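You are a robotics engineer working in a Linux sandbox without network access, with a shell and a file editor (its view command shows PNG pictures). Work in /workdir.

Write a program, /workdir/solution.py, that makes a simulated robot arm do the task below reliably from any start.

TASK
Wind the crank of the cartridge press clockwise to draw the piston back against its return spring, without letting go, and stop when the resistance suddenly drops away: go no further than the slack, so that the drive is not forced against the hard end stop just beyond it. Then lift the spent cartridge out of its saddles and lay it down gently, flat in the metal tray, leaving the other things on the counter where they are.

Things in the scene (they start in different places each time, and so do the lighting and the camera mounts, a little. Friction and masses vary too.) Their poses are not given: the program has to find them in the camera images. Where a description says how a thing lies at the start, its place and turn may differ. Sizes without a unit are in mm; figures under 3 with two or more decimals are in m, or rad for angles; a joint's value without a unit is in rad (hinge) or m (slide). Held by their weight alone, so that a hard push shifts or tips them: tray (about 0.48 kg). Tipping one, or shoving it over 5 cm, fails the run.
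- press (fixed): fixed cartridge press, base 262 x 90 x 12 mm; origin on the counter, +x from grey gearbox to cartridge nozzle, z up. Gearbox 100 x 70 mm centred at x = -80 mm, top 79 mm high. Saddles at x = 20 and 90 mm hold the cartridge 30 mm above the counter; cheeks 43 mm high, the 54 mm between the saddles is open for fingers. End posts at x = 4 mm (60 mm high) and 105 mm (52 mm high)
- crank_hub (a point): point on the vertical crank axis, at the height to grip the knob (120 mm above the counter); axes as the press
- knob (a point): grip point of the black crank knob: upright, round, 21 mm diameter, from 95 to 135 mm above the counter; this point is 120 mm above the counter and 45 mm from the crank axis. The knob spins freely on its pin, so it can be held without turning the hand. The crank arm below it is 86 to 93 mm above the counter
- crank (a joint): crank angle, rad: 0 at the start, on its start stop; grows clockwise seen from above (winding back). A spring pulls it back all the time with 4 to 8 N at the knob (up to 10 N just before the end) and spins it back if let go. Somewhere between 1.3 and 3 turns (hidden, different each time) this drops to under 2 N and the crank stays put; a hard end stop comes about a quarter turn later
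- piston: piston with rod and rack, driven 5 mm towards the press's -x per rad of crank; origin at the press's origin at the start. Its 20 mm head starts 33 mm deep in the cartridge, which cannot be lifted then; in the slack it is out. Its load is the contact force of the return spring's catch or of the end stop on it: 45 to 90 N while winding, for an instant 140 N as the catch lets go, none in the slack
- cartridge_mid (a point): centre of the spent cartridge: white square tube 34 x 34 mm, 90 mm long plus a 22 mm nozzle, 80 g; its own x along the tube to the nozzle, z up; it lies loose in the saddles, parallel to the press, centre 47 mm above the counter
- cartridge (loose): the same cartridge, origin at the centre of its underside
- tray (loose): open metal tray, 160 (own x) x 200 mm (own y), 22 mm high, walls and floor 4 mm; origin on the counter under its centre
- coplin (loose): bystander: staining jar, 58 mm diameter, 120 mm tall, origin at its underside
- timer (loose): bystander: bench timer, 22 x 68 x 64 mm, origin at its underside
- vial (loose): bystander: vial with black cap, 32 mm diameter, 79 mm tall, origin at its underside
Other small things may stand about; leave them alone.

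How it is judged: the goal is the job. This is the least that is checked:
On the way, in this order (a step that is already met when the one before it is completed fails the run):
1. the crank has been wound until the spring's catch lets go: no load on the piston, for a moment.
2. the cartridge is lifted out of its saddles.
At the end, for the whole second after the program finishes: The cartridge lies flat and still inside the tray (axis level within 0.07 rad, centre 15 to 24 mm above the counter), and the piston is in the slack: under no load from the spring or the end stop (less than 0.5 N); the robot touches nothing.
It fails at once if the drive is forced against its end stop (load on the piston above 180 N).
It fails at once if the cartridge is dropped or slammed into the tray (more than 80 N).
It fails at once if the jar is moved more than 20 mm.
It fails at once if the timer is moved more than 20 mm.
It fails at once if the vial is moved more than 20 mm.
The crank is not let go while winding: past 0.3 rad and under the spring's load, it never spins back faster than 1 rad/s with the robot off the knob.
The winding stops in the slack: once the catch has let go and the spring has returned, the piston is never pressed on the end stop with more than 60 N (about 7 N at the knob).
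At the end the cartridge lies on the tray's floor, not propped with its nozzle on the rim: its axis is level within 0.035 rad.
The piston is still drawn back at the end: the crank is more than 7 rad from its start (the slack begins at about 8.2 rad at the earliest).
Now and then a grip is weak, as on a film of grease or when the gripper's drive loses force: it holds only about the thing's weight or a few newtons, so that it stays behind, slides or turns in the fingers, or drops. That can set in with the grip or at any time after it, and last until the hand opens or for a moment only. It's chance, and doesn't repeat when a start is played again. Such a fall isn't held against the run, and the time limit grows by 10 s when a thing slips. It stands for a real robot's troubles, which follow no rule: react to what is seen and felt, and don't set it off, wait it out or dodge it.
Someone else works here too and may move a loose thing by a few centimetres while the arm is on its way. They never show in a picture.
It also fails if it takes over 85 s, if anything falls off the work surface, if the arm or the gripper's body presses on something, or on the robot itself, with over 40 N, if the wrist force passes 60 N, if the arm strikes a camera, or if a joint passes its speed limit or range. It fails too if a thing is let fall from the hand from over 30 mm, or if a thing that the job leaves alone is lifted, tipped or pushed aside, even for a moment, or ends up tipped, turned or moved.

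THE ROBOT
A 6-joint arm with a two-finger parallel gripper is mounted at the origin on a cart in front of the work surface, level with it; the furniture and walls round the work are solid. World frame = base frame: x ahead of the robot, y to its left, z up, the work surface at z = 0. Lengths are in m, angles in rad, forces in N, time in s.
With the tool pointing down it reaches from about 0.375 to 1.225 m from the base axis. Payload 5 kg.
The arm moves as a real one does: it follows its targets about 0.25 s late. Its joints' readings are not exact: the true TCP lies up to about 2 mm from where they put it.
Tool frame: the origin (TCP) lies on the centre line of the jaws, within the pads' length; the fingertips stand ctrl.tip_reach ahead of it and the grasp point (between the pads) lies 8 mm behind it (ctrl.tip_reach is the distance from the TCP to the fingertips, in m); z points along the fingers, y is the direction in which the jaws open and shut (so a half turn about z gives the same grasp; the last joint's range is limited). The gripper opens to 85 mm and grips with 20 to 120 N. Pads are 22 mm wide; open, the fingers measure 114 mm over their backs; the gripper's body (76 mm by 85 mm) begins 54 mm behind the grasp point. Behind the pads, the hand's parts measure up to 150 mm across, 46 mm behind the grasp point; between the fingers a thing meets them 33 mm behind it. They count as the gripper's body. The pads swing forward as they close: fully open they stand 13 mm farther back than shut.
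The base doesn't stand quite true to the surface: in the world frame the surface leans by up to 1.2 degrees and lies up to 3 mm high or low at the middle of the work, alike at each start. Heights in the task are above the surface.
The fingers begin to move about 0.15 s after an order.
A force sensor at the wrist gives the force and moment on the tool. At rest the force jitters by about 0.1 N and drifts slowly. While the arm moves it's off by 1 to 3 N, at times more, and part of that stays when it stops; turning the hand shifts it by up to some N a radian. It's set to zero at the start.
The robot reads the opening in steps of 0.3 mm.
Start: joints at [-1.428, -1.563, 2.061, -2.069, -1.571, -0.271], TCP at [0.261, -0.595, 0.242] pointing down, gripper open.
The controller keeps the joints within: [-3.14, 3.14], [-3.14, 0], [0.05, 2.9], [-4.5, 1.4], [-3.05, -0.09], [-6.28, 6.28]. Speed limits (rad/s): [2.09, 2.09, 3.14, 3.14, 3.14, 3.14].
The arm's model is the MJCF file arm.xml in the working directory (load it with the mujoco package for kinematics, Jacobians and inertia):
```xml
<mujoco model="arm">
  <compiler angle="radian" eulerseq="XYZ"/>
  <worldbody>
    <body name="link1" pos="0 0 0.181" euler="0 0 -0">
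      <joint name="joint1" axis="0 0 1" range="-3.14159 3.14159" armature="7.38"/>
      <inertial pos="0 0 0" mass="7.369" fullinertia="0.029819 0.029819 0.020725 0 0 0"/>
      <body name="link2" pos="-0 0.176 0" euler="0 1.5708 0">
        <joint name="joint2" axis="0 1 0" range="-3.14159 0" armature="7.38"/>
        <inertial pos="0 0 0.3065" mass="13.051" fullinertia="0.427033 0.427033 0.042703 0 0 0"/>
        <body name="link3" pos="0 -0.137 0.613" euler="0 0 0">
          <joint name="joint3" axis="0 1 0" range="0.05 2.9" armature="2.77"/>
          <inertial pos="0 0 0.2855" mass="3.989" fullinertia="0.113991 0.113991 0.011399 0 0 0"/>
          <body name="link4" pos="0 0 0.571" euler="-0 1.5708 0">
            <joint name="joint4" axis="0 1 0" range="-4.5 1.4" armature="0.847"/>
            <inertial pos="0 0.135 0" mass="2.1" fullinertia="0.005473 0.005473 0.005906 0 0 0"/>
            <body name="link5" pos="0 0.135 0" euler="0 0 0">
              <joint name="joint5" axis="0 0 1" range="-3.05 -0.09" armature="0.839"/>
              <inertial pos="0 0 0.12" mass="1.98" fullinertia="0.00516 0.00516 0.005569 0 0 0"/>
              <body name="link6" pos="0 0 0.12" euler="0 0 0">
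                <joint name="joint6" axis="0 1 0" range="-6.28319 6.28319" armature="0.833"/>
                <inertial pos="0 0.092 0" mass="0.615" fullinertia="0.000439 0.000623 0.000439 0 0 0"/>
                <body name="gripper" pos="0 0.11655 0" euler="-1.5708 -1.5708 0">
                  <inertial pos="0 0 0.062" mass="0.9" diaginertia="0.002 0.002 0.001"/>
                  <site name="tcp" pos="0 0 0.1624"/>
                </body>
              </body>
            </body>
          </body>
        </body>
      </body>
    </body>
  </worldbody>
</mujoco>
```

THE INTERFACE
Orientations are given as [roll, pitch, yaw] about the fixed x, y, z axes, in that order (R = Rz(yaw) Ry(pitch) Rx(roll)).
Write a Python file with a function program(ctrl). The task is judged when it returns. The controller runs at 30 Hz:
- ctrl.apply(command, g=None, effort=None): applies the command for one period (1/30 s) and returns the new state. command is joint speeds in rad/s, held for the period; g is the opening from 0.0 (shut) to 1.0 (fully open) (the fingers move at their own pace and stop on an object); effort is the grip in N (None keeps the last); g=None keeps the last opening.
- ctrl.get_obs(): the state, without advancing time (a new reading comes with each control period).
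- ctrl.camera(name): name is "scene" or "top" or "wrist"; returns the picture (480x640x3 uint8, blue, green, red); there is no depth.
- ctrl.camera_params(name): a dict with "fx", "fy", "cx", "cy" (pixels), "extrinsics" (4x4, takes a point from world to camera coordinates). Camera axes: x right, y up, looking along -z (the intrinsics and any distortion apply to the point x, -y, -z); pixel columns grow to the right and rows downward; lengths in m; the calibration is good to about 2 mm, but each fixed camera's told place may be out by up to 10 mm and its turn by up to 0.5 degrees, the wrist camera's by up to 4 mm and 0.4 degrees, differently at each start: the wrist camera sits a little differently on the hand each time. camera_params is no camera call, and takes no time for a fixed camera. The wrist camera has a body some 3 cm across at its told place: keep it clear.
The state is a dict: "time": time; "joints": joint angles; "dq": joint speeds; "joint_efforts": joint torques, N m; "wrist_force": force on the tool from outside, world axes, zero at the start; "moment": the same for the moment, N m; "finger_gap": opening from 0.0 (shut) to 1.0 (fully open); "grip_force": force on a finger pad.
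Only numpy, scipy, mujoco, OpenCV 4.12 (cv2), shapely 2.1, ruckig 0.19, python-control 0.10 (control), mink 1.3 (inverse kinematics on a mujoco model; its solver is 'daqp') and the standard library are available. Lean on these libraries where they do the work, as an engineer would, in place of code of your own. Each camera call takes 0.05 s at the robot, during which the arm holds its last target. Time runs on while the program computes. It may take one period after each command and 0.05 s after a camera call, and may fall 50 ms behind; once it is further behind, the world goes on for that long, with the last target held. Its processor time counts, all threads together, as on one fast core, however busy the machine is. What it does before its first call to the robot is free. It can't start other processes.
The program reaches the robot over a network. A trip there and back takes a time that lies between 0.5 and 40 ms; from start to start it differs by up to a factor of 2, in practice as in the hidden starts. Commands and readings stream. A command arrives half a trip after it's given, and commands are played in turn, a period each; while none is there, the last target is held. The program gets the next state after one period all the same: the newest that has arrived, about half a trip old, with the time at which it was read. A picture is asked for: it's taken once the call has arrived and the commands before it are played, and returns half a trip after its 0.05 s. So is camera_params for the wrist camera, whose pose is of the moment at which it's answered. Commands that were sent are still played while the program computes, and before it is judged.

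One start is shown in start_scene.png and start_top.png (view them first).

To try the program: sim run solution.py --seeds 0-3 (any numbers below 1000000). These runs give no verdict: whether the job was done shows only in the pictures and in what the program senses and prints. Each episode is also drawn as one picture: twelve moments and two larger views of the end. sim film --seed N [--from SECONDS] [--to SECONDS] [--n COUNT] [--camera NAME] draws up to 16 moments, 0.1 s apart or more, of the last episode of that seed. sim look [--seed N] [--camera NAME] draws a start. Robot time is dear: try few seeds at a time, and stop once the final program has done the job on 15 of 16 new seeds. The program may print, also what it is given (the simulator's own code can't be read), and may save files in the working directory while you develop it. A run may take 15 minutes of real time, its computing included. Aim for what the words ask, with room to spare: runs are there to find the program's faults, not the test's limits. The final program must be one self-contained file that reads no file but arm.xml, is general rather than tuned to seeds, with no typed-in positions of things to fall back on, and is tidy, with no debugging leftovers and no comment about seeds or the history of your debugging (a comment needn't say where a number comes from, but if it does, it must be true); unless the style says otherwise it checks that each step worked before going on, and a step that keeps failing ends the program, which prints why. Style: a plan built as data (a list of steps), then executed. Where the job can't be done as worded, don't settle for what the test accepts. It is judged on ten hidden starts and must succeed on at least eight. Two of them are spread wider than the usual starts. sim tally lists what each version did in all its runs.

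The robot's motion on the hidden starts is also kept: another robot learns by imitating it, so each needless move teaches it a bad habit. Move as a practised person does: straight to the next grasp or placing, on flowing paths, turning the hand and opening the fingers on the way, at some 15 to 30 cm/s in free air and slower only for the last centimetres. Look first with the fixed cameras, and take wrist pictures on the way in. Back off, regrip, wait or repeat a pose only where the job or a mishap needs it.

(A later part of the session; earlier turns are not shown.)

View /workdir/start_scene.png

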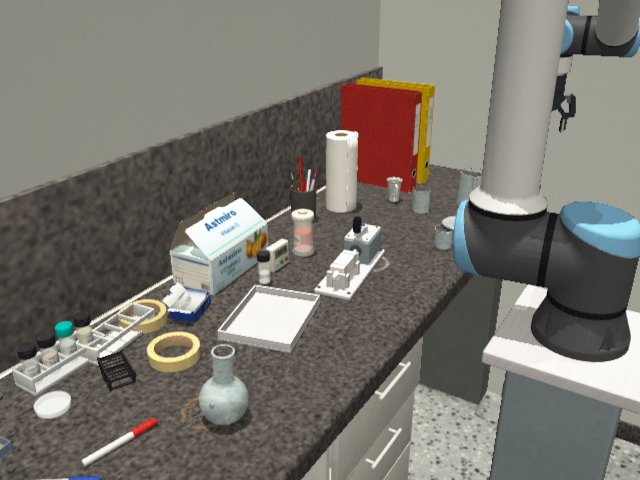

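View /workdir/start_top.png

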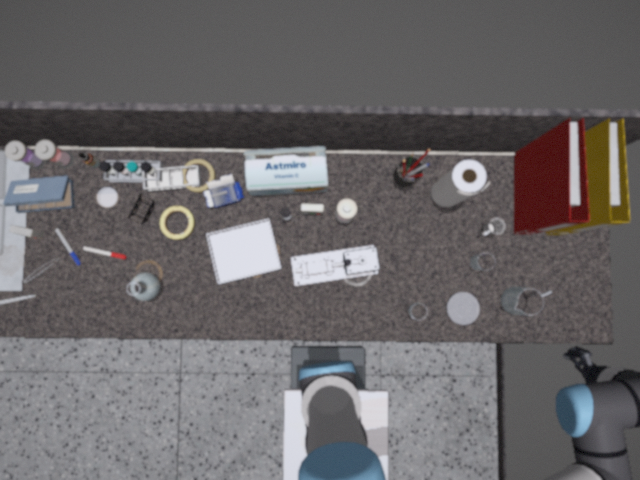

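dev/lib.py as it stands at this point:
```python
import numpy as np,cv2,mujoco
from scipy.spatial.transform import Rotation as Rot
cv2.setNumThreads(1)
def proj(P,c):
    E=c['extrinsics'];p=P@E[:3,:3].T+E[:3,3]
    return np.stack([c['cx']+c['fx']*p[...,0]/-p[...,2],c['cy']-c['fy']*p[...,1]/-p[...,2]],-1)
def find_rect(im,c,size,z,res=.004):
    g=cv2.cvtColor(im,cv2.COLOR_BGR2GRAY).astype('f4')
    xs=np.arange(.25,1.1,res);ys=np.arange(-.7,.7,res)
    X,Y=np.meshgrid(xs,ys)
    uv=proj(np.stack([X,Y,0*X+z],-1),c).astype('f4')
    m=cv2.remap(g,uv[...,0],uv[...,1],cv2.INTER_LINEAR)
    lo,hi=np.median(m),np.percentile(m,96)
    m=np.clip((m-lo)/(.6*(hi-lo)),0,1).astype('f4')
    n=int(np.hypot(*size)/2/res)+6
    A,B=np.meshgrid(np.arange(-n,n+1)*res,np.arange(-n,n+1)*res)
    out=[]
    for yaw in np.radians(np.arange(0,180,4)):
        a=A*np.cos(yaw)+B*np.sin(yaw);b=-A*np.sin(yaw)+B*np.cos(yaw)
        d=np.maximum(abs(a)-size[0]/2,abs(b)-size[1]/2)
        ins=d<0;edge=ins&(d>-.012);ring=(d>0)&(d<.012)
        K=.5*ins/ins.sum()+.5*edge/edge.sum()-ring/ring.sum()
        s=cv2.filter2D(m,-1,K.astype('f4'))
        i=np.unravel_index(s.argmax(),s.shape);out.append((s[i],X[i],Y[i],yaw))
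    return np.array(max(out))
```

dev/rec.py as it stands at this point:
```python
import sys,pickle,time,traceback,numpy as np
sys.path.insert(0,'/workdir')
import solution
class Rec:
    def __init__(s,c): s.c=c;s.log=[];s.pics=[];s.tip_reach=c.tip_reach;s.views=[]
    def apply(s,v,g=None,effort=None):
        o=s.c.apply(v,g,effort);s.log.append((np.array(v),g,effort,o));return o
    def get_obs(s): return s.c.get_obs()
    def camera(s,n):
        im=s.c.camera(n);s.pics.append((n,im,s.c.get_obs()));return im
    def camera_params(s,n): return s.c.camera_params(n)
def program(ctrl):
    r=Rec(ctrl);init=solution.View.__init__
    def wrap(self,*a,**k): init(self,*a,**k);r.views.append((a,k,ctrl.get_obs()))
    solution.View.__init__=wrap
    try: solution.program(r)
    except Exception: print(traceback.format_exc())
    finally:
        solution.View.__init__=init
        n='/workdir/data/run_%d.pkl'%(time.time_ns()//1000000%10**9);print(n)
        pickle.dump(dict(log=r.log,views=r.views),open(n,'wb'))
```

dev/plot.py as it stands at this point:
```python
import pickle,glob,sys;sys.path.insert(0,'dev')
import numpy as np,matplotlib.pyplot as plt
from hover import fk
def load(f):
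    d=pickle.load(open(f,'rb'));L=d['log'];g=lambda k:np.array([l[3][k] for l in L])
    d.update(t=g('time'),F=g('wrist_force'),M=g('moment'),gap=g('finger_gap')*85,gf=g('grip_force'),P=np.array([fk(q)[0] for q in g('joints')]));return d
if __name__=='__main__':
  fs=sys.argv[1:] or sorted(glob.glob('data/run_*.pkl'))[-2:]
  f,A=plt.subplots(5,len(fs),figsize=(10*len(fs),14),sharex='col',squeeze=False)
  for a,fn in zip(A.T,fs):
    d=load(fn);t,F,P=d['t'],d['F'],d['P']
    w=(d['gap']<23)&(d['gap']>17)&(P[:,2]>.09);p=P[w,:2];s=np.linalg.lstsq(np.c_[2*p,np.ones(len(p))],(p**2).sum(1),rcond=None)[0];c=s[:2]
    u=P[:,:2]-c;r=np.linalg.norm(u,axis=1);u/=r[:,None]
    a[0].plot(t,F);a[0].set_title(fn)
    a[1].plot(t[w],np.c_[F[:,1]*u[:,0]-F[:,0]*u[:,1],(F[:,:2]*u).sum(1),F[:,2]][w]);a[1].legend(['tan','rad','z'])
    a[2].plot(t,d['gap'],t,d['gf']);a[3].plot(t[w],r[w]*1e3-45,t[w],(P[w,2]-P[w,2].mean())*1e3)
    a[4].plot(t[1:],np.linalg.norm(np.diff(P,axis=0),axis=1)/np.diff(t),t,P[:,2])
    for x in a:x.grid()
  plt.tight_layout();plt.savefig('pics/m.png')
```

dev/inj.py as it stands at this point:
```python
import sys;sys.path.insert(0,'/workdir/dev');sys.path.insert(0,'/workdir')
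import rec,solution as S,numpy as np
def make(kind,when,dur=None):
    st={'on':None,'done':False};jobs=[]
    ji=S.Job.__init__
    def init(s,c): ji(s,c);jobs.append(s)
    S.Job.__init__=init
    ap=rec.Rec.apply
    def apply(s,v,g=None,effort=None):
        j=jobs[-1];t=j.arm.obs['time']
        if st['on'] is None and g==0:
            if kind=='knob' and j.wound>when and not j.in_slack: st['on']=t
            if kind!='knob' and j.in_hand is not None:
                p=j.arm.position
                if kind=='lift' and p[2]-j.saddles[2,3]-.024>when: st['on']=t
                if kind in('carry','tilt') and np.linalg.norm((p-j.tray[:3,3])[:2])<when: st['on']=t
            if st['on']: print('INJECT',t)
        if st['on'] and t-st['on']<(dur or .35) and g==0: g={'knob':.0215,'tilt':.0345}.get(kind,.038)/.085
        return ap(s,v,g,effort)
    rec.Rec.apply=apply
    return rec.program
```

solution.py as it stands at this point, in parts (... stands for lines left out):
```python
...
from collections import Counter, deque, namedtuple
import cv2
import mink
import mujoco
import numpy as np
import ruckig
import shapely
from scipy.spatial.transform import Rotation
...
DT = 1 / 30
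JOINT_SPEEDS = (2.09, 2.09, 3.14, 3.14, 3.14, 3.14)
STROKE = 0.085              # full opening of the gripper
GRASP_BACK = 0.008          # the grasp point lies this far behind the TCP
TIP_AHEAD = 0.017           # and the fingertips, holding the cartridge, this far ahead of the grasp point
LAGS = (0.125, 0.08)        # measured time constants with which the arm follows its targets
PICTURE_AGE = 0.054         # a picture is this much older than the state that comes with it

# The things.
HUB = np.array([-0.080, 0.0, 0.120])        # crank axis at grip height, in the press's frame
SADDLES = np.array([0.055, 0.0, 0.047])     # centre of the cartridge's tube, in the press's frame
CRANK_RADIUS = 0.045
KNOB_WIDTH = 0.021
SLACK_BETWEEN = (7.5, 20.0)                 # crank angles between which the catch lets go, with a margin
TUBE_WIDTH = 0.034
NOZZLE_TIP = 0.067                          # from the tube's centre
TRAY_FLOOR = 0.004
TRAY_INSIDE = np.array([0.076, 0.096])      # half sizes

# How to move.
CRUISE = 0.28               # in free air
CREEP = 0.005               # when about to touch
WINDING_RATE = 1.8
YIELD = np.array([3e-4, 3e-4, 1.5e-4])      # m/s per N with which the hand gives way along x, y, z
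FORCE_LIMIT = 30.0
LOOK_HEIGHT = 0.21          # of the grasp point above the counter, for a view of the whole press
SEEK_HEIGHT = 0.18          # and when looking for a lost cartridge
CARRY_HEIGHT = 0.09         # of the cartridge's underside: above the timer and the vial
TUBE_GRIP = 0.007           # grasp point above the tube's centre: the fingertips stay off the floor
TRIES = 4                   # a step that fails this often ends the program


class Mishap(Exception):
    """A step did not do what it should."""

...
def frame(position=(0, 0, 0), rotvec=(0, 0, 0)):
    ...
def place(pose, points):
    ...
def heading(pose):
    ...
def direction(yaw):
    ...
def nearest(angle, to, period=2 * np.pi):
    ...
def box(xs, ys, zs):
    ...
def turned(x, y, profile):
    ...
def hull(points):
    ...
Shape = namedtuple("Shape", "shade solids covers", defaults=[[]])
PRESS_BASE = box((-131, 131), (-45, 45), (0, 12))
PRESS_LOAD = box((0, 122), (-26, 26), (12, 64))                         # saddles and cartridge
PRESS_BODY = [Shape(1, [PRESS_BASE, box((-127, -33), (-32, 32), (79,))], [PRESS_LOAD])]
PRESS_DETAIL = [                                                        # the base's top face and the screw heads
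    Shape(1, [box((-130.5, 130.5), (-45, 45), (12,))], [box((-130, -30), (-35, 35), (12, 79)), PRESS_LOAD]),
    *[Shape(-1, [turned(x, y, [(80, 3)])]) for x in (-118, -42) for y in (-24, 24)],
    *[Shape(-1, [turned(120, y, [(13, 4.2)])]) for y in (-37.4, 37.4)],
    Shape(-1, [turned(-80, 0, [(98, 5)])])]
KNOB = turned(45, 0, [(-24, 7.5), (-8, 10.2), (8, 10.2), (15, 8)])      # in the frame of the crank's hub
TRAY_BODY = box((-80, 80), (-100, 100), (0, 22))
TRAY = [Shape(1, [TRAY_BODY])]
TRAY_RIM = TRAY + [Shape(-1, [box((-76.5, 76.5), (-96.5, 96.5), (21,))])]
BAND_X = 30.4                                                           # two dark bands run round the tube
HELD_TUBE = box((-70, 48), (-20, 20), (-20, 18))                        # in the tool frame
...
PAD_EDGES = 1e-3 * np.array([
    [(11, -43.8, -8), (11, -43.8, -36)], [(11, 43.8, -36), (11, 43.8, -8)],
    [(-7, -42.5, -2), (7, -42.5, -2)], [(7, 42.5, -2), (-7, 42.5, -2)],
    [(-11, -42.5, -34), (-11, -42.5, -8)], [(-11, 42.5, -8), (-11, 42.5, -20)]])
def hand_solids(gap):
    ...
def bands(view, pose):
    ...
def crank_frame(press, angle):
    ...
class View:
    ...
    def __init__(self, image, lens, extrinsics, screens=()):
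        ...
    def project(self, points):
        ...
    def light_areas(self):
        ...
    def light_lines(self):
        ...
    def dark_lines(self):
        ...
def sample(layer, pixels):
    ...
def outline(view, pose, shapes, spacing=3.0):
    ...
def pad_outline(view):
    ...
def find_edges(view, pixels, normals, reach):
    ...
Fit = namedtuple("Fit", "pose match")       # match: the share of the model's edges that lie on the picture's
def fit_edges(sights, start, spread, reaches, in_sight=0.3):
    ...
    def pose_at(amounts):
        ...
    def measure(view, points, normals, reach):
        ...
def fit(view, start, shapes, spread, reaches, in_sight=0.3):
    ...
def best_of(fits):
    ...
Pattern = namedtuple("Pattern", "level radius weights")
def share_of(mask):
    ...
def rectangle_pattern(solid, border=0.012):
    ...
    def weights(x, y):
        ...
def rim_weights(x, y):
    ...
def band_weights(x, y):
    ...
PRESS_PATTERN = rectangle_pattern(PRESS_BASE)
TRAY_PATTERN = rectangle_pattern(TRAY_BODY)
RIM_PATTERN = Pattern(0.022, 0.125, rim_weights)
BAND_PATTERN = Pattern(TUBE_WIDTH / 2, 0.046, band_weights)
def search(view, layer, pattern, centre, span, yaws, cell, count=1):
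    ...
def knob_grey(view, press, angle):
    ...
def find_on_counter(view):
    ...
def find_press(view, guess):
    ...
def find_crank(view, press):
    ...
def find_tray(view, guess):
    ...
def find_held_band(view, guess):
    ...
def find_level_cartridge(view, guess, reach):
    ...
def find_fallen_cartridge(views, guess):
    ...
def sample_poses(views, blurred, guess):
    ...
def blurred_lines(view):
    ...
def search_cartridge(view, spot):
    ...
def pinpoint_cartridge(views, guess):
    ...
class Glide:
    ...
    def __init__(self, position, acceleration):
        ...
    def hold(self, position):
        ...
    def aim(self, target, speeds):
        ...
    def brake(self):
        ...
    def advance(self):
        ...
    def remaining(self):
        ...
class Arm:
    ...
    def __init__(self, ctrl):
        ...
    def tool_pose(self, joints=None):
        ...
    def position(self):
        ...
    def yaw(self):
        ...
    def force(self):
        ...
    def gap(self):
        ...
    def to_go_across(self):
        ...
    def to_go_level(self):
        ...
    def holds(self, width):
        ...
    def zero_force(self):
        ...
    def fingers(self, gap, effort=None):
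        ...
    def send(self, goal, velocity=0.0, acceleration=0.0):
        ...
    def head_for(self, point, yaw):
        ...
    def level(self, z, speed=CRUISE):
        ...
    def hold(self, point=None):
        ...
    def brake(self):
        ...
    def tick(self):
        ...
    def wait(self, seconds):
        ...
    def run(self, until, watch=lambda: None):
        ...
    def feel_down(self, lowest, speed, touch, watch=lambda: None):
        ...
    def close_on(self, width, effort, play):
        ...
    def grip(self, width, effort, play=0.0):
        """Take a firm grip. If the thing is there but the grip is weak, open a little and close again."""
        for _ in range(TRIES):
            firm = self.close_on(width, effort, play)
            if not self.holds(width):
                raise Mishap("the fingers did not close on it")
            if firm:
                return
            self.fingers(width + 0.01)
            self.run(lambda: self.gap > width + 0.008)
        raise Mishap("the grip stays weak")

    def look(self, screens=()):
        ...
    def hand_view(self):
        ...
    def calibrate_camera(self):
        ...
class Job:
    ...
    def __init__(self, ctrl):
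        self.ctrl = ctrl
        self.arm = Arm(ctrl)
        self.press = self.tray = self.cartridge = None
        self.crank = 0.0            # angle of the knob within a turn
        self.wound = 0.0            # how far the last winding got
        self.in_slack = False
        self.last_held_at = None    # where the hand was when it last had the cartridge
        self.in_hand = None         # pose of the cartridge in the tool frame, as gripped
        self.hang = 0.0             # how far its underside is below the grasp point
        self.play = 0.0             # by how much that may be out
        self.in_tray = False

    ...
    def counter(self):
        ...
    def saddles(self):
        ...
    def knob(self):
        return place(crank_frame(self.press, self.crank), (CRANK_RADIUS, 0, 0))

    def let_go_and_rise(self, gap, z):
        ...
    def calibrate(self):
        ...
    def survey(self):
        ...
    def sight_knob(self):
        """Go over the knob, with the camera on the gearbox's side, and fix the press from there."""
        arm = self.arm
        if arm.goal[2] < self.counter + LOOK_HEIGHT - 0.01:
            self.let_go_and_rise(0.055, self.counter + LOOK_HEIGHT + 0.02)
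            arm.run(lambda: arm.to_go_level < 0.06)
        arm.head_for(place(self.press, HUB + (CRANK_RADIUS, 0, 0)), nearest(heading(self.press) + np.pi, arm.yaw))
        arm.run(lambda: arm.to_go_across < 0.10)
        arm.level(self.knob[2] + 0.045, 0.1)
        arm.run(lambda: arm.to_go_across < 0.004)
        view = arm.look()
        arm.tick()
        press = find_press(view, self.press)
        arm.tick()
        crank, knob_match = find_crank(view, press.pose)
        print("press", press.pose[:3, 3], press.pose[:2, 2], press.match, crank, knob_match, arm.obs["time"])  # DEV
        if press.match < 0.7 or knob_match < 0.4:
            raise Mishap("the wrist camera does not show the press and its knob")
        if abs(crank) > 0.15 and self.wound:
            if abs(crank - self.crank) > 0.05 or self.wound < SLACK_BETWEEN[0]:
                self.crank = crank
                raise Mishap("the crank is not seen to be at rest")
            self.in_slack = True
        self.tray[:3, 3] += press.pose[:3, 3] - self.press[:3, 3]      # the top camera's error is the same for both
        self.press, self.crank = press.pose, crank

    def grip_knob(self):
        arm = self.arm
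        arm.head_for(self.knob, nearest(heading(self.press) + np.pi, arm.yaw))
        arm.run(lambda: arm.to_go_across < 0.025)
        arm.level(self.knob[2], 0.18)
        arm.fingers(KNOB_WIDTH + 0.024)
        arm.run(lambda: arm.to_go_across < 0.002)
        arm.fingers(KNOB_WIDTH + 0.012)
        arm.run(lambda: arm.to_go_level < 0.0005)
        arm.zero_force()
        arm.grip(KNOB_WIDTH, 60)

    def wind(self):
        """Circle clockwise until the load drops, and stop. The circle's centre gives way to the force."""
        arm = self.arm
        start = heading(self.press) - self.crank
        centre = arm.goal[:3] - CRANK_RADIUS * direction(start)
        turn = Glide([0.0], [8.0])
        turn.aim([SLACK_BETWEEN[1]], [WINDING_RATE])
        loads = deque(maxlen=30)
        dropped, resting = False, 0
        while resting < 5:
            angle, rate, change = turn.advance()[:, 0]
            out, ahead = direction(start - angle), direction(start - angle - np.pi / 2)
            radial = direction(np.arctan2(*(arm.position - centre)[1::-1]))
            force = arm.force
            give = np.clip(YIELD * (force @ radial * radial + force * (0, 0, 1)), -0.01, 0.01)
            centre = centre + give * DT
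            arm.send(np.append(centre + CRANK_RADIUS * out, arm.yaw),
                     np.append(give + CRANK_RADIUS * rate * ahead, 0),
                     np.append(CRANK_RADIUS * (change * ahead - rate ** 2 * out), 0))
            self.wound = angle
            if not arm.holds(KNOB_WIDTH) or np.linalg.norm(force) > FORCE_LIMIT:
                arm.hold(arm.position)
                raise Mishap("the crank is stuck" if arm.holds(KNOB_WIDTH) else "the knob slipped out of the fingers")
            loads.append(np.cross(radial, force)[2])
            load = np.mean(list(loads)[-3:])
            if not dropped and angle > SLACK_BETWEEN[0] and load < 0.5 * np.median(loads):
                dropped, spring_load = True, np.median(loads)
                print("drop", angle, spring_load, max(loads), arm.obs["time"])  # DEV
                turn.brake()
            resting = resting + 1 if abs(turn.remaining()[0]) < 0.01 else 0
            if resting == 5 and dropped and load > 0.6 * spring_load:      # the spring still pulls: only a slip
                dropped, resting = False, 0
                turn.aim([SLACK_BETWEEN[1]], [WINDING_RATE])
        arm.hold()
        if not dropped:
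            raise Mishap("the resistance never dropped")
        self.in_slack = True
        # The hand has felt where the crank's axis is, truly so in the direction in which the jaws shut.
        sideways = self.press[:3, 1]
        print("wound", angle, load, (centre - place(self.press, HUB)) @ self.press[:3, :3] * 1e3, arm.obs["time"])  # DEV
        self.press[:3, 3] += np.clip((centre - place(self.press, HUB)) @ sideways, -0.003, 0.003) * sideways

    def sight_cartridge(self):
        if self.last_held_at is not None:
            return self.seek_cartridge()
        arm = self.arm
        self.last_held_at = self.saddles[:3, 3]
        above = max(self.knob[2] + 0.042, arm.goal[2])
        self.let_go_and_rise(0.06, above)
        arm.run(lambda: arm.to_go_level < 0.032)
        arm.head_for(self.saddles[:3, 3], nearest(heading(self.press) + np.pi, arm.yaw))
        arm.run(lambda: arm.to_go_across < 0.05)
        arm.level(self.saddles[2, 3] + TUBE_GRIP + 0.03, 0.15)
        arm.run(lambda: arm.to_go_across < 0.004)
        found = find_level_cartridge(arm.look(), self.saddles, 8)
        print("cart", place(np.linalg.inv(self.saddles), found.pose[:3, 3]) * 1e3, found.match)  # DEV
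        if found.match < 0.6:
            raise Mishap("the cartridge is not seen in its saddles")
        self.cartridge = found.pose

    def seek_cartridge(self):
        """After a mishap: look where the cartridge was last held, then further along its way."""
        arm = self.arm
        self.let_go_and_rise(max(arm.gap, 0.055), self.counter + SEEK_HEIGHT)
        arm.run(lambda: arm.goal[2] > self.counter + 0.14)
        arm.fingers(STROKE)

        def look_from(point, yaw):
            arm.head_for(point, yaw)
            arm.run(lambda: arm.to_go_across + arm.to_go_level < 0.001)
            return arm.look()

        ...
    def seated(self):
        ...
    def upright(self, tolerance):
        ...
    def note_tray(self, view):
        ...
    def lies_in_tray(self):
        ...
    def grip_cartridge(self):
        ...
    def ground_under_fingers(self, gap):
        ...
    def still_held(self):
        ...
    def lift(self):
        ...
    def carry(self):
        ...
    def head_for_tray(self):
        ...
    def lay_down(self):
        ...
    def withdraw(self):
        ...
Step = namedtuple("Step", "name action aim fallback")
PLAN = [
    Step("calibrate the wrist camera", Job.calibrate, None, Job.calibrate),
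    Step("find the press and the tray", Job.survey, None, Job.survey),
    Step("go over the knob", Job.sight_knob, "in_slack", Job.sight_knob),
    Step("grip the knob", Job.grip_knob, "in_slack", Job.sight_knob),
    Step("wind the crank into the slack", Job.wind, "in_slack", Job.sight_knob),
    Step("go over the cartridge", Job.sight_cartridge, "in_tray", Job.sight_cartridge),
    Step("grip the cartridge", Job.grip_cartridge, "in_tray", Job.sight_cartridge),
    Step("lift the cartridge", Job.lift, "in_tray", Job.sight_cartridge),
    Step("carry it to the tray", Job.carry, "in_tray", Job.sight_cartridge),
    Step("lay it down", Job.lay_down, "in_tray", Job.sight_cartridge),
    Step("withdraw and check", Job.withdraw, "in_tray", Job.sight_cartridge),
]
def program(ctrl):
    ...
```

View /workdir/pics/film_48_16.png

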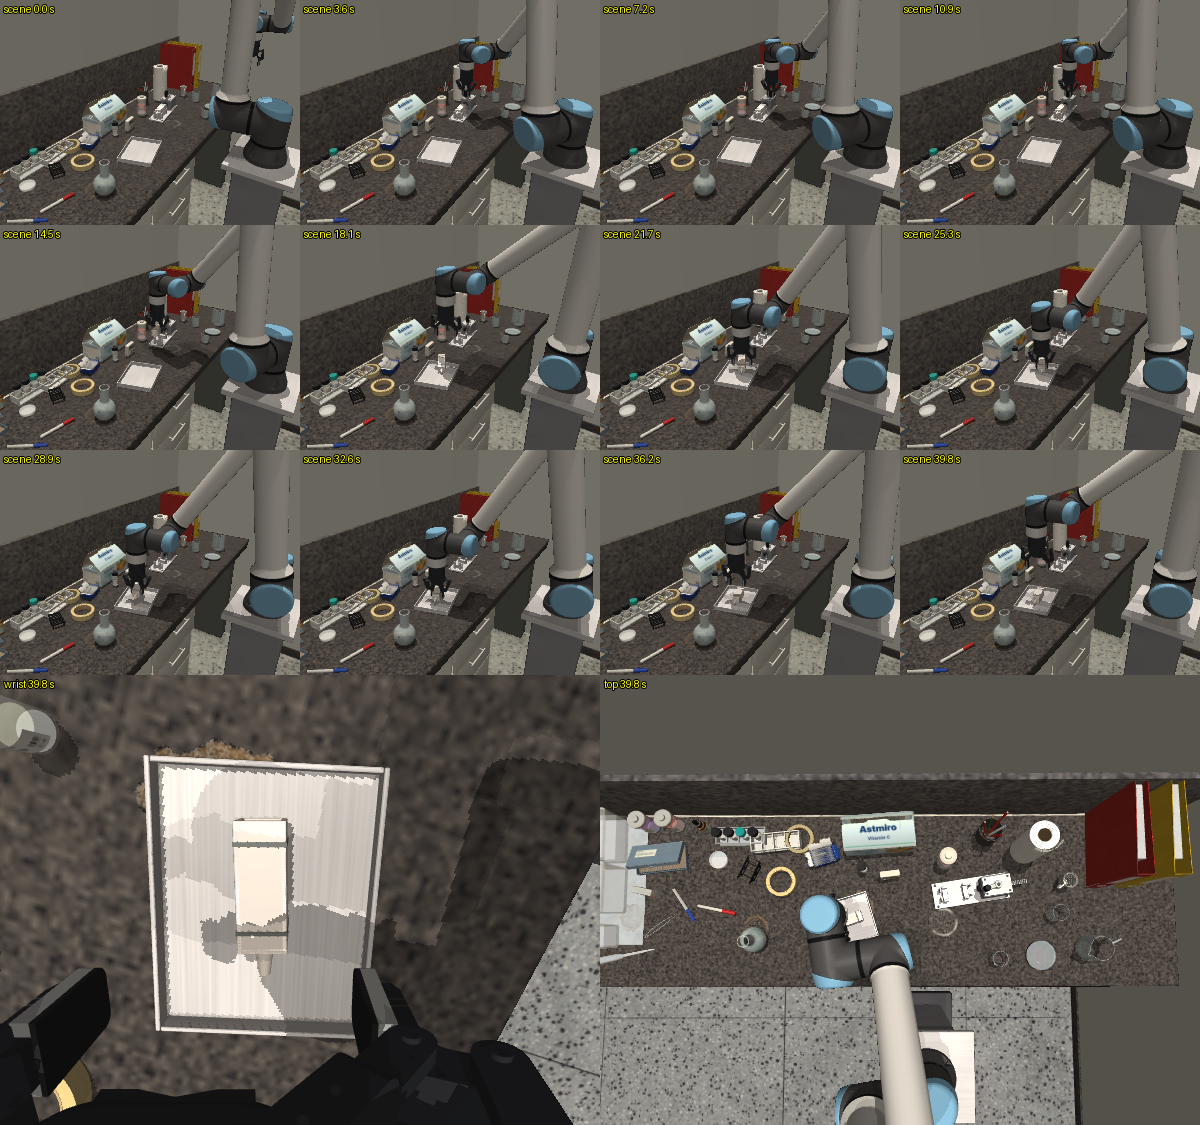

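```bash
cd /workdir; cat > dev/t16.py <<'E'
import pickle,glob,sys;sys.path.insert(0,'dev')
from lib import *
from scipy.optimize import least_squares
d=pickle.load(open(sorted(glob.glob('data/cap_*'))[1],'rb'))
a=cv2.resize(d['scene'][0][110:260,270:420],None,fx=6,fy=6,interpolation=cv2.INTER_CUBIC);b=cv2.resize(d['top'][0][120:270,370:520],None,fx=6,fy=6,interpolation=cv2.INTER_CUBIC)
cv2.imwrite('pics/m.png',np.hstack([a,b]))
E
python dev/t16.py
```

View /workdir/pics/m.png

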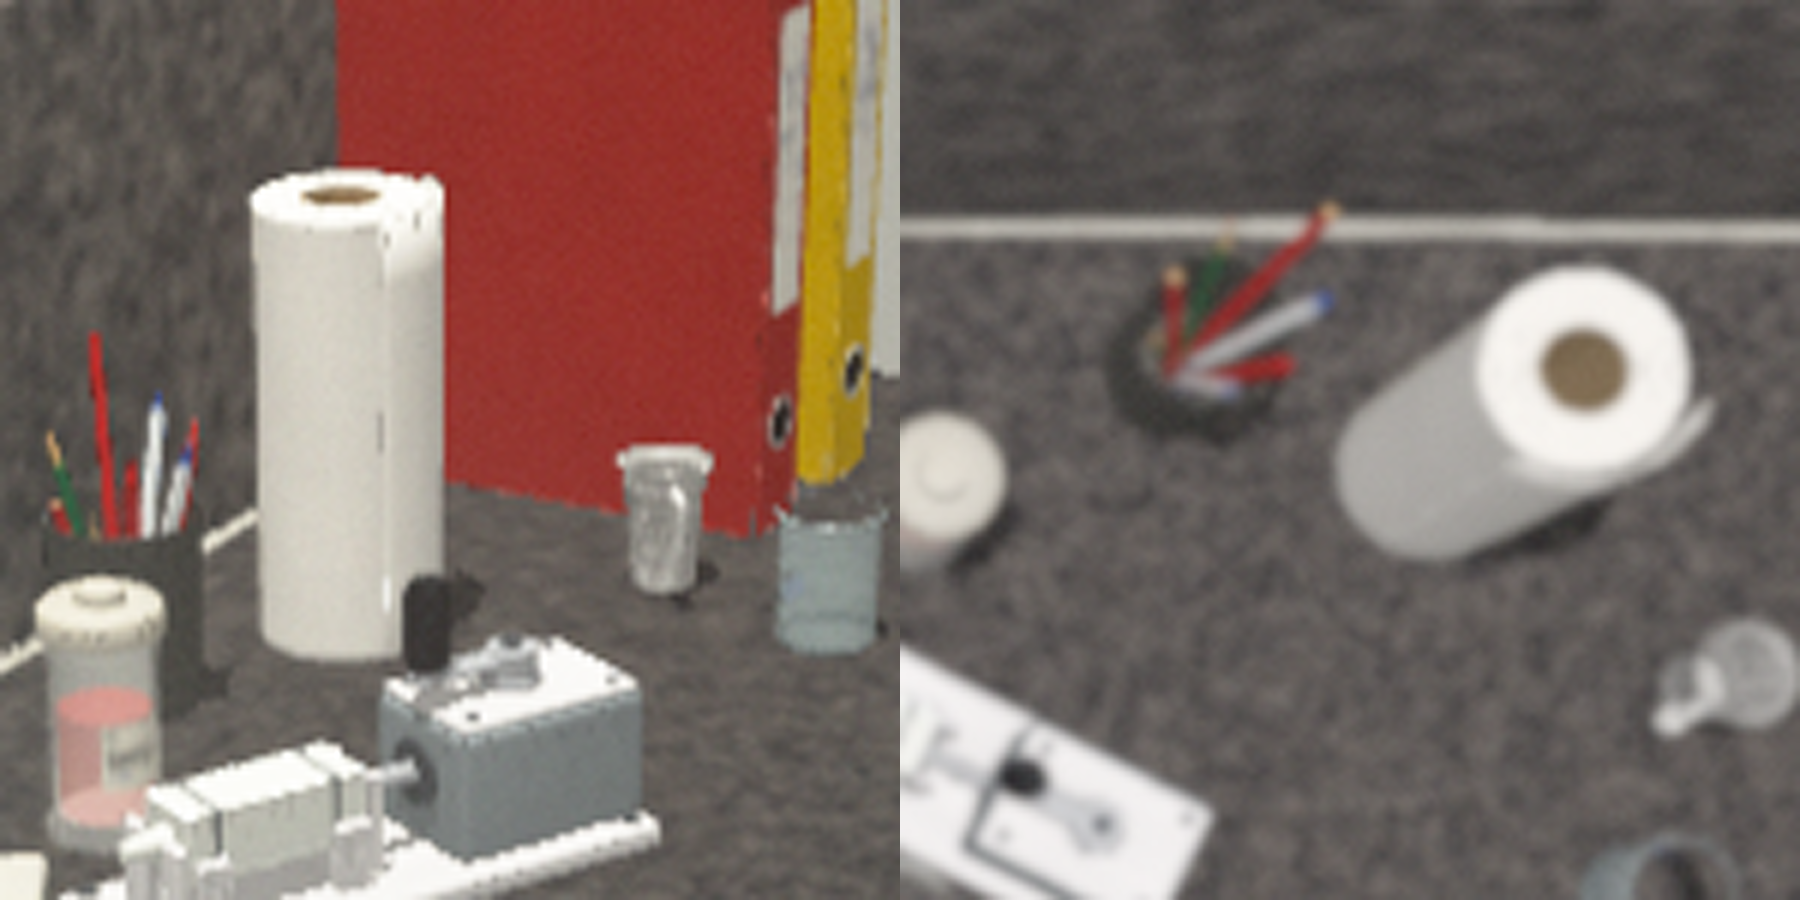

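```bash
cd /workdir; cat >> dev/t16.py <<'E'
for n,s,t in(('roll',(342,195),(1585,368)),('pen',(95,335),(1330,210)),('blue',(185,452),(1235,388)),('jar',(100,595),(940,478))):
    r=least_squares(lambda p:np.r_[proj(p,d['scene'][1])-(np.array(s)/6+[270,110]-.5),proj(p,d['top'][1])-((np.array(t)-[900,0])/6+[370,120]-.5)],[.7,-.3,.2]);print(n,r.x.round(3),r.fun.round(1))
E
python dev/t16.py
```

```text
roll [ 0.77  -0.352  0.212] [-3.2  0.   1.4  2.5]
pen [ 0.857 -0.257  0.156] [-3.3 -0.2  1.7  2.7]
blue [ 0.782 -0.22   0.12 ] [-2.9 -0.1  1.5  2.5]
jar [ 0.741 -0.081  0.104] [-2.9 -0.1  1.7  2.6]
```

```bash
cd /workdir; python - <<'E'
s=open('solution.py').read()
def rep(a,b):
    global s
    assert s.count(a)>=1,a
    s=s.replace(a,b)
def between(a,b,new):
    global s
    i=s.index(a);j=s.index(b,i);s=s[:i]+new+s[j:]
rep("HUB = np.array([-0.080, 0.0, 0.120])        # crank axis at grip height, in the press's frame","HUB = np.array([-0.080, 0.0, 0.120])        # crank axis at the knob's height, in the press's frame")
rep("TUBE_GRIP =","KNOB_GRIP = 0.004           # grasp point above the knob's: a little more room over the things nearby\nKNOB_EFFORT = 60.0\nTUBE_GRIP =")
rep("(CRANK_RADIUS, 0, 0))\n\n    def let_go","(CRANK_RADIUS, 0, KNOB_GRIP))\n\n    def let_go")
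rep("arm.level(self.knob[2] + 0.045, 0.1)","arm.level(self.knob[2] + 0.04, 0.1)")
rep("self.knob[2] + 0.042","self.knob[2] + 0.038")
rep("arm.grip(KNOB_WIDTH, 60)","arm.grip(KNOB_WIDTH, KNOB_EFFORT)")
rep('''            self.fingers(width + 0.01)
            self.run(lambda: self.gap > width + 0.008)
        raise Mishap("the grip stays weak")
''','''            self.ease_open(width + 0.012)
        raise Mishap("the grip stays weak")

    def ease_open(self, gap):
        """Open slowly, so that a thing that leans on a pad stays on it."""
        for opening in np.arange(self.gap, gap, 0.025 * DT):
            self.fingers(opening)
            self.tick()
        self.wait(0.2)
''')
between("    def wind(self):","    def sight_cartridge",'''    def wind(self):
        """Wind until the load drops, renewing the grip if it weakens on the way."""
        arm = self.arm
        self.axis = arm.goal[:3] - CRANK_RADIUS * direction(heading(self.press) - self.crank)
        self.wound = self.crank
        for _ in range(TRIES):
            if self.turn_crank():
                break
            print("regrip", self.wound, arm.obs["time"])  # DEV
            arm.ease_open(KNOB_WIDTH + 0.012)
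            arm.grip(KNOB_WIDTH, KNOB_EFFORT)
        else:
            raise Mishap("the grip on the knob keeps weakening")
        self.in_slack = True
        # The hand has felt where the crank's axis is, truly so in the direction in which the jaws shut.
        sideways = self.press[:3, 1]
        print("wound", self.wound, (self.axis - place(self.press, HUB)) @ self.press[:3, :3] * 1e3, arm.obs["time"])  # DEV
        self.press[:3, 3] += np.clip((self.axis - place(self.press, HUB)) @ sideways, -0.003, 0.003) * sideways

    def turn_crank(self):
        """Circle clockwise round an axis that gives way to the force. True once at rest in the slack.

        If the grip sags, the hand stops instead at the nearest half turn, where a pad bears the spring squarely.
        """
        arm, zero = self.arm, heading(self.press)

        def bearing(point):
            return np.arctan2(point[1] - self.axis[1], point[0] - self.axis[0])

        turn = Glide([nearest(zero - bearing(arm.goal), self.wound)], [8.0])
        turn.aim([SLACK_BETWEEN[1]], [WINDING_RATE])
        loads = deque(maxlen=30)
        spring_load, dropped, weak, resting = 0.0, False, False, 0
        while resting < 5:
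            angle, rate, change = turn.advance()[:, 0]
            out, ahead = direction(zero - angle), direction(zero - angle - np.pi / 2)
            radial, force = direction(bearing(arm.position)), arm.force
            give = np.clip(YIELD * (force @ radial * radial + force * (0, 0, 1)), -0.01, 0.01)
            self.axis = self.axis + give * DT
            arm.send(np.append(self.axis + CRANK_RADIUS * out, arm.yaw),
                     np.append(give + CRANK_RADIUS * rate * ahead, 0),
                     np.append(CRANK_RADIUS * (change * ahead - rate ** 2 * out), 0))
            self.wound = angle
            if not arm.holds(KNOB_WIDTH) or np.linalg.norm(force) > FORCE_LIMIT:
                arm.hold(arm.position)
                raise Mishap("the crank is stuck" if arm.holds(KNOB_WIDTH) else "the knob slipped out of the fingers")
            loads.append(np.cross(radial, force)[2])
            load = np.mean(list(loads)[-3:])
            if not dropped:
                spring_load = max(np.median(loads), LEAST_SPRING_LOAD)
                if angle > SLACK_BETWEEN[0] and load < 0.5 * spring_load:
                    print("drop", angle, spring_load, max(loads), arm.obs["time"])  # DEV
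                    dropped = True
                    turn.brake()
                elif not weak and arm.obs["grip_force"] < 0.5 * KNOB_EFFORT:
                    weak = True
                    turn.aim([nearest(0, angle + 0.15 * rate, np.pi)], [WINDING_RATE])
            resting = resting + 1 if abs(turn.remaining()[0]) < 0.01 else 0
            if resting == 5 and dropped and load > 0.6 * spring_load:      # the spring still pulls: it was a slip
                dropped, weak, resting = False, False, 0
                turn.aim([SLACK_BETWEEN[1]], [WINDING_RATE])
        arm.hold()
        if not dropped and not weak:
            raise Mishap("the resistance never dropped")
        return dropped

''')
rep("TUBE_WIDTH = 0.034\n","LEAST_SPRING_LOAD = 6.0                     # at the knob, once the catch is near\nTUBE_WIDTH = 0.034\n")
rep("        self.wound = 0.0            # how far the last winding got\n","        self.wound = 0.0            # how far the last winding got\n        self.axis = None            # the centre of the hand's circle\n")
open('solution.py','w').write(s)
s=open('dev/inj.py').read()
s=s.replace("    rec.Rec.apply=apply","""    def sag(s,v,g=None,effort=None):
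        j=jobs[-1];o=ap(s,v,g,effort)
        if not st['done'] and j.wound>when:
            if g and g>.3: st['done']=True
            o=dict(o,grip_force=min(10,o['grip_force']));st['on']=True
        elif st['on'] and not st['done']:
            if g and g>.3: st['done']=True
            o=dict(o,grip_force=min(10,o['grip_force']))
        return o
    rec.Rec.apply=sag if kind=='sag' else apply""")
open('dev/inj.py','w').write(s)
E
printf "import sys;sys.path.insert(0,'/workdir/dev')\nimport inj\nprogram=inj.make('sag',7.1)\n" > dev/i_sag.py
sim run dev/i_sag.py --seeds 18; sim run dev/rec.py --seeds 19-22; python dev/plot.py $(ls data/run* | tail -5 | head -2)
```

View /workdir/pics/m.png

```text
seed 18: ran (22.22 s, 0.12 s of it while the program computed)
  peaks (forces smoothed over 0.04 s; joint_speed as a share of its limit): {'wrist_N': 15.29, 'joint_speed': 0.3}; upsets: ['tray was moved 35 mm at 16.9 s']
  printed:
    top 0.9036144578313253 1.0
    press [ 0.5192  0.0574 -0.0049] [-0.0008 -0.0098] 0.9881889763779528 -0.004654786005699796 0.6666666666666666 3.0583
    regrip 6.283185307179586 9.8583
    drop 8.847533980613228 8.000558630242814 11.574746177394758 12.825
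    wound 9.230033980613227 [ 0.2149 -0.2183  4.3567] 13.2917
    cart [-0.2994  0.92   -0.0728] 0.9705882352941176
    gripped 0.024314042360525395 [ 1.506   0.2463 -4.789 ] [-0.1282  0.2085  0.6471] 15.9167
    tray [0.4849 0.3977 0.0005] [27.7379 15.2749  5.4193] 0.6875 17.6833
    tray [0.4848 0.3975 0.0002] [-0.1175 -0.1407 -0.3107] 0.8642857142857143 18.15
    hand [ 0.0992  0.0813 -0.3058] 0.98
    touch True -2.1859927154573646 [-2.0963 -0.8682  9.0224] 19.7833
    final [ 0.4647 -0.1264 -1.7597] 0.9587628865979382
    tray [0.485  0.3977 0.0011] [0.1569 0.139  0.949 ] 0.8873015873015873 20.85
    ends [ -0.3255  78.2492  18.2913  -0.3432 -55.7508  18.2913]
    Done: the crank is in the slack and the cartridge lies flat in the tray.
    /workdir/data/run_216585130.pkl
seed 18 drawn, picture: /workdir/pics/film_49_18.png
1 run
seed 19: ran (22.54 s, 0.17 s of it while the program computed)
  peaks (forces smoothed over 0.04 s; joint_speed as a share of its limit): {'wrist_N': 15.91, 'joint_speed': 0.25}
  printed:
    top 0.9042553191489362 0.9873417721518988
    press [ 0.6224 -0.0019 -0.0076] [-0.0056 -0.0042] 0.9545454545454546 0.005401183174269519 0.6590909090909091 3.1167
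    drop 15.252901183174231 8.801484334785318 13.276513625850612 13.0167
    wound 15.63540118317423 [ 0.0467 -0.1817  4.0419] 13.4833
    cart [-0.5694  1.1368  1.2515] 0.9801980198019802
    gripped 0.024298378147647966 [ 2.334   1.3874 -8.7447] [-0.3924 -0.1026  0.4654] 16.125
    tray [ 0.4821  0.3957 -0.    ] [-1.1587 -2.3784  7.5156] 0.7672583826429981 18.1917
    hand [ 0.2334  0.1105 -0.861 ] 0.9509803921568627
    touch True -3.5103155204972145 [-0.7109 -0.5738  3.8658] 20.0917
    final [ 0.591  -1.0253 -1.2339] 0.9375
    tray [0.4826 0.396  0.0003] [0.474 0.384 0.366] 0.9981412639405205 21.1583
    ends [  0.2874 -79.3833  19.4     -0.32    54.6153  19.4   ]
    Done: the crank is in the slack and the cartridge lies flat in the tray.
    /workdir/data/run_216623306.pkl
seed 20: ran (22.19 s, 0.16 s of it while the program computed)
  peaks (forces smoothed over 0.04 s; joint_speed as a share of its limit): {'wrist_N': 12.8, 'joint_speed': 0.26}; upsets: ['tray was moved 26 mm at 14.6 s']
  printed:
    top 1.0 0.7848101265822784
    press [ 0.5621 -0.0164 -0.004 ] [-0.0054 -0.0113] 0.9519650655021834 -0.00011105028376667825 0.6739130434782609 2.8583
    drop 14.107388949716201 8.505994936676224 12.665296942762904 12.125
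    wound 14.4898889497162 [0.5572 0.3697 4.9051] 12.5917
    cart [ 0.1675  1.8406 -1.509 ] 0.91
    gripped 0.024343270516617797 [ 0.6755  0.17   -1.8267] [-0.2835 -0.2791  0.6588] 15.125
    tray [ 0.4027  0.3094 -0.0017] [-22.6051  15.1968   2.2907] 0.9777777777777777 16.8583
    tray [ 0.4031  0.3097 -0.0008] [0.3687 0.2924 0.8931] 0.9552238805970149 17.2917
    hand [ 0.5783  0.2031 -1.8672] 0.979381443298969
    touch True -1.1247497773218575 [-1.8283 -0.7524  9.2828] 19.7583
    final [ 0.8977  0.4207 -1.9527] 0.9690721649484536
    tray [ 0.4027  0.3103 -0.0011] [-0.3872  0.6272 -0.2929] 0.9216 20.8167
    ends [  1.162  -67.426   19.3403   1.2751  66.5739  19.3403]
    Done: the crank is in the slack and the cartridge lies flat in the tray.
    /workdir/data/run_216619850.pkl
seed 21: ran (19.84 s, 0.15 s of it while the program computed)
  peaks (forces smoothed over 0.04 s; joint_speed as a share of its limit): {'wrist_N': 14.02, 'joint_speed': 0.32}
  printed:
    top 0.8936170212765957 0.9102564102564102
    press [ 0.5866 -0.0744 -0.0061] [-0.0024 -0.0083] 0.9788135593220338 0.0074048123160032064 0.6511627906976745 2.7667
    drop 12.074904812315976 8.562354529091657 11.724532163035075 10.9333
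    wound 12.457404812315975 [-0.121   0.8568  4.9207] 11.4
    cart [0.1817 0.0893 0.6313] 0.9117647058823529
    gripped 0.02427128528531578 [ 1.4618  0.9737 -6.5547] [ 0.2391 -0.105   0.774 ] 13.7
    tray [ 0.4607  0.3256 -0.0004] [-0.5495 -7.1961  5.7404] 0.9821428571428571 15.8333
    hand [ 0.0237 -0.0193 -0.1477] 0.9405940594059405
    touch True -2.022893556636311 [-1.5637 -0.3096  8.2056] 17.4
    final [-0.818  -0.027  -1.8323] 0.9175257731958762
    tray [ 0.4604  0.326  -0.0006] [-0.311   0.4351 -0.2723] 0.9868667917448405 18.4667
    ends [ -0.7013 -78.4012  19.44    -0.3279  55.5983  19.44  ]
    Done: the crank is in the slack and the cartridge lies flat in the tray.
    /workdir/data/run_216619622.pkl
seed 22: ran (20.93 s, 0.16 s of it while the program computed)
  peaks (forces smoothed over 0.04 s; joint_speed as a share of its limit): {'wrist_N': 13.95, 'joint_speed': 0.27}
  printed:
    top 0.8850574712643678 0.8607594936708861
    press [ 0.5958 -0.115  -0.007 ] [-0.0012 -0.0046] 0.9913793103448276 -0.002912555722923038 0.6666666666666666 2.65
    drop 13.624587444277042 8.759482745028263 12.09086179319393 11.65
    wound 14.00708744427704 [0.5484 1.0711 4.7334] 12.1167
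    cart [-1.1234 -0.8231  1.5841] 0.98
    gripped 0.024305546005199796 [ 0.6907  0.4059 -5.6408] [-0.1283  0.0867  0.2948] 14.6167
    tray [ 0.4232  0.3106 -0.0007] [-1.4793 -1.8156  6.351 ] 0.9880478087649402 16.825
    hand [ 0.1082  0.2525 -0.4336] 0.9587628865979382
    touch True -2.2222337981084896 [-1.7064 -0.7304 10.5451] 18.4917
    final [ 0.9995  0.5682 -2.1454] 0.9791666666666666
    tray [ 0.4235  0.3101 -0.0007] [ 0.2538 -0.4866 -0.0288] 0.9943502824858758 19.5583
    ends [  1.4351 -77.0853  18.8834   0.5874  56.912   18.8834]
    Done: the crank is in the slack and the cartridge lies flat in the tray.
    /workdir/data/run_216620896.pkl
seed 19 drawn, picture: /workdir/pics/film_53_19.png
seed 20 drawn, picture: /workdir/pics/film_53_20.png
seed 21 drawn, picture: /workdir/pics/film_53_21.png
seed 22 drawn, picture: /workdir/pics/film_53_22.png
4 run
```

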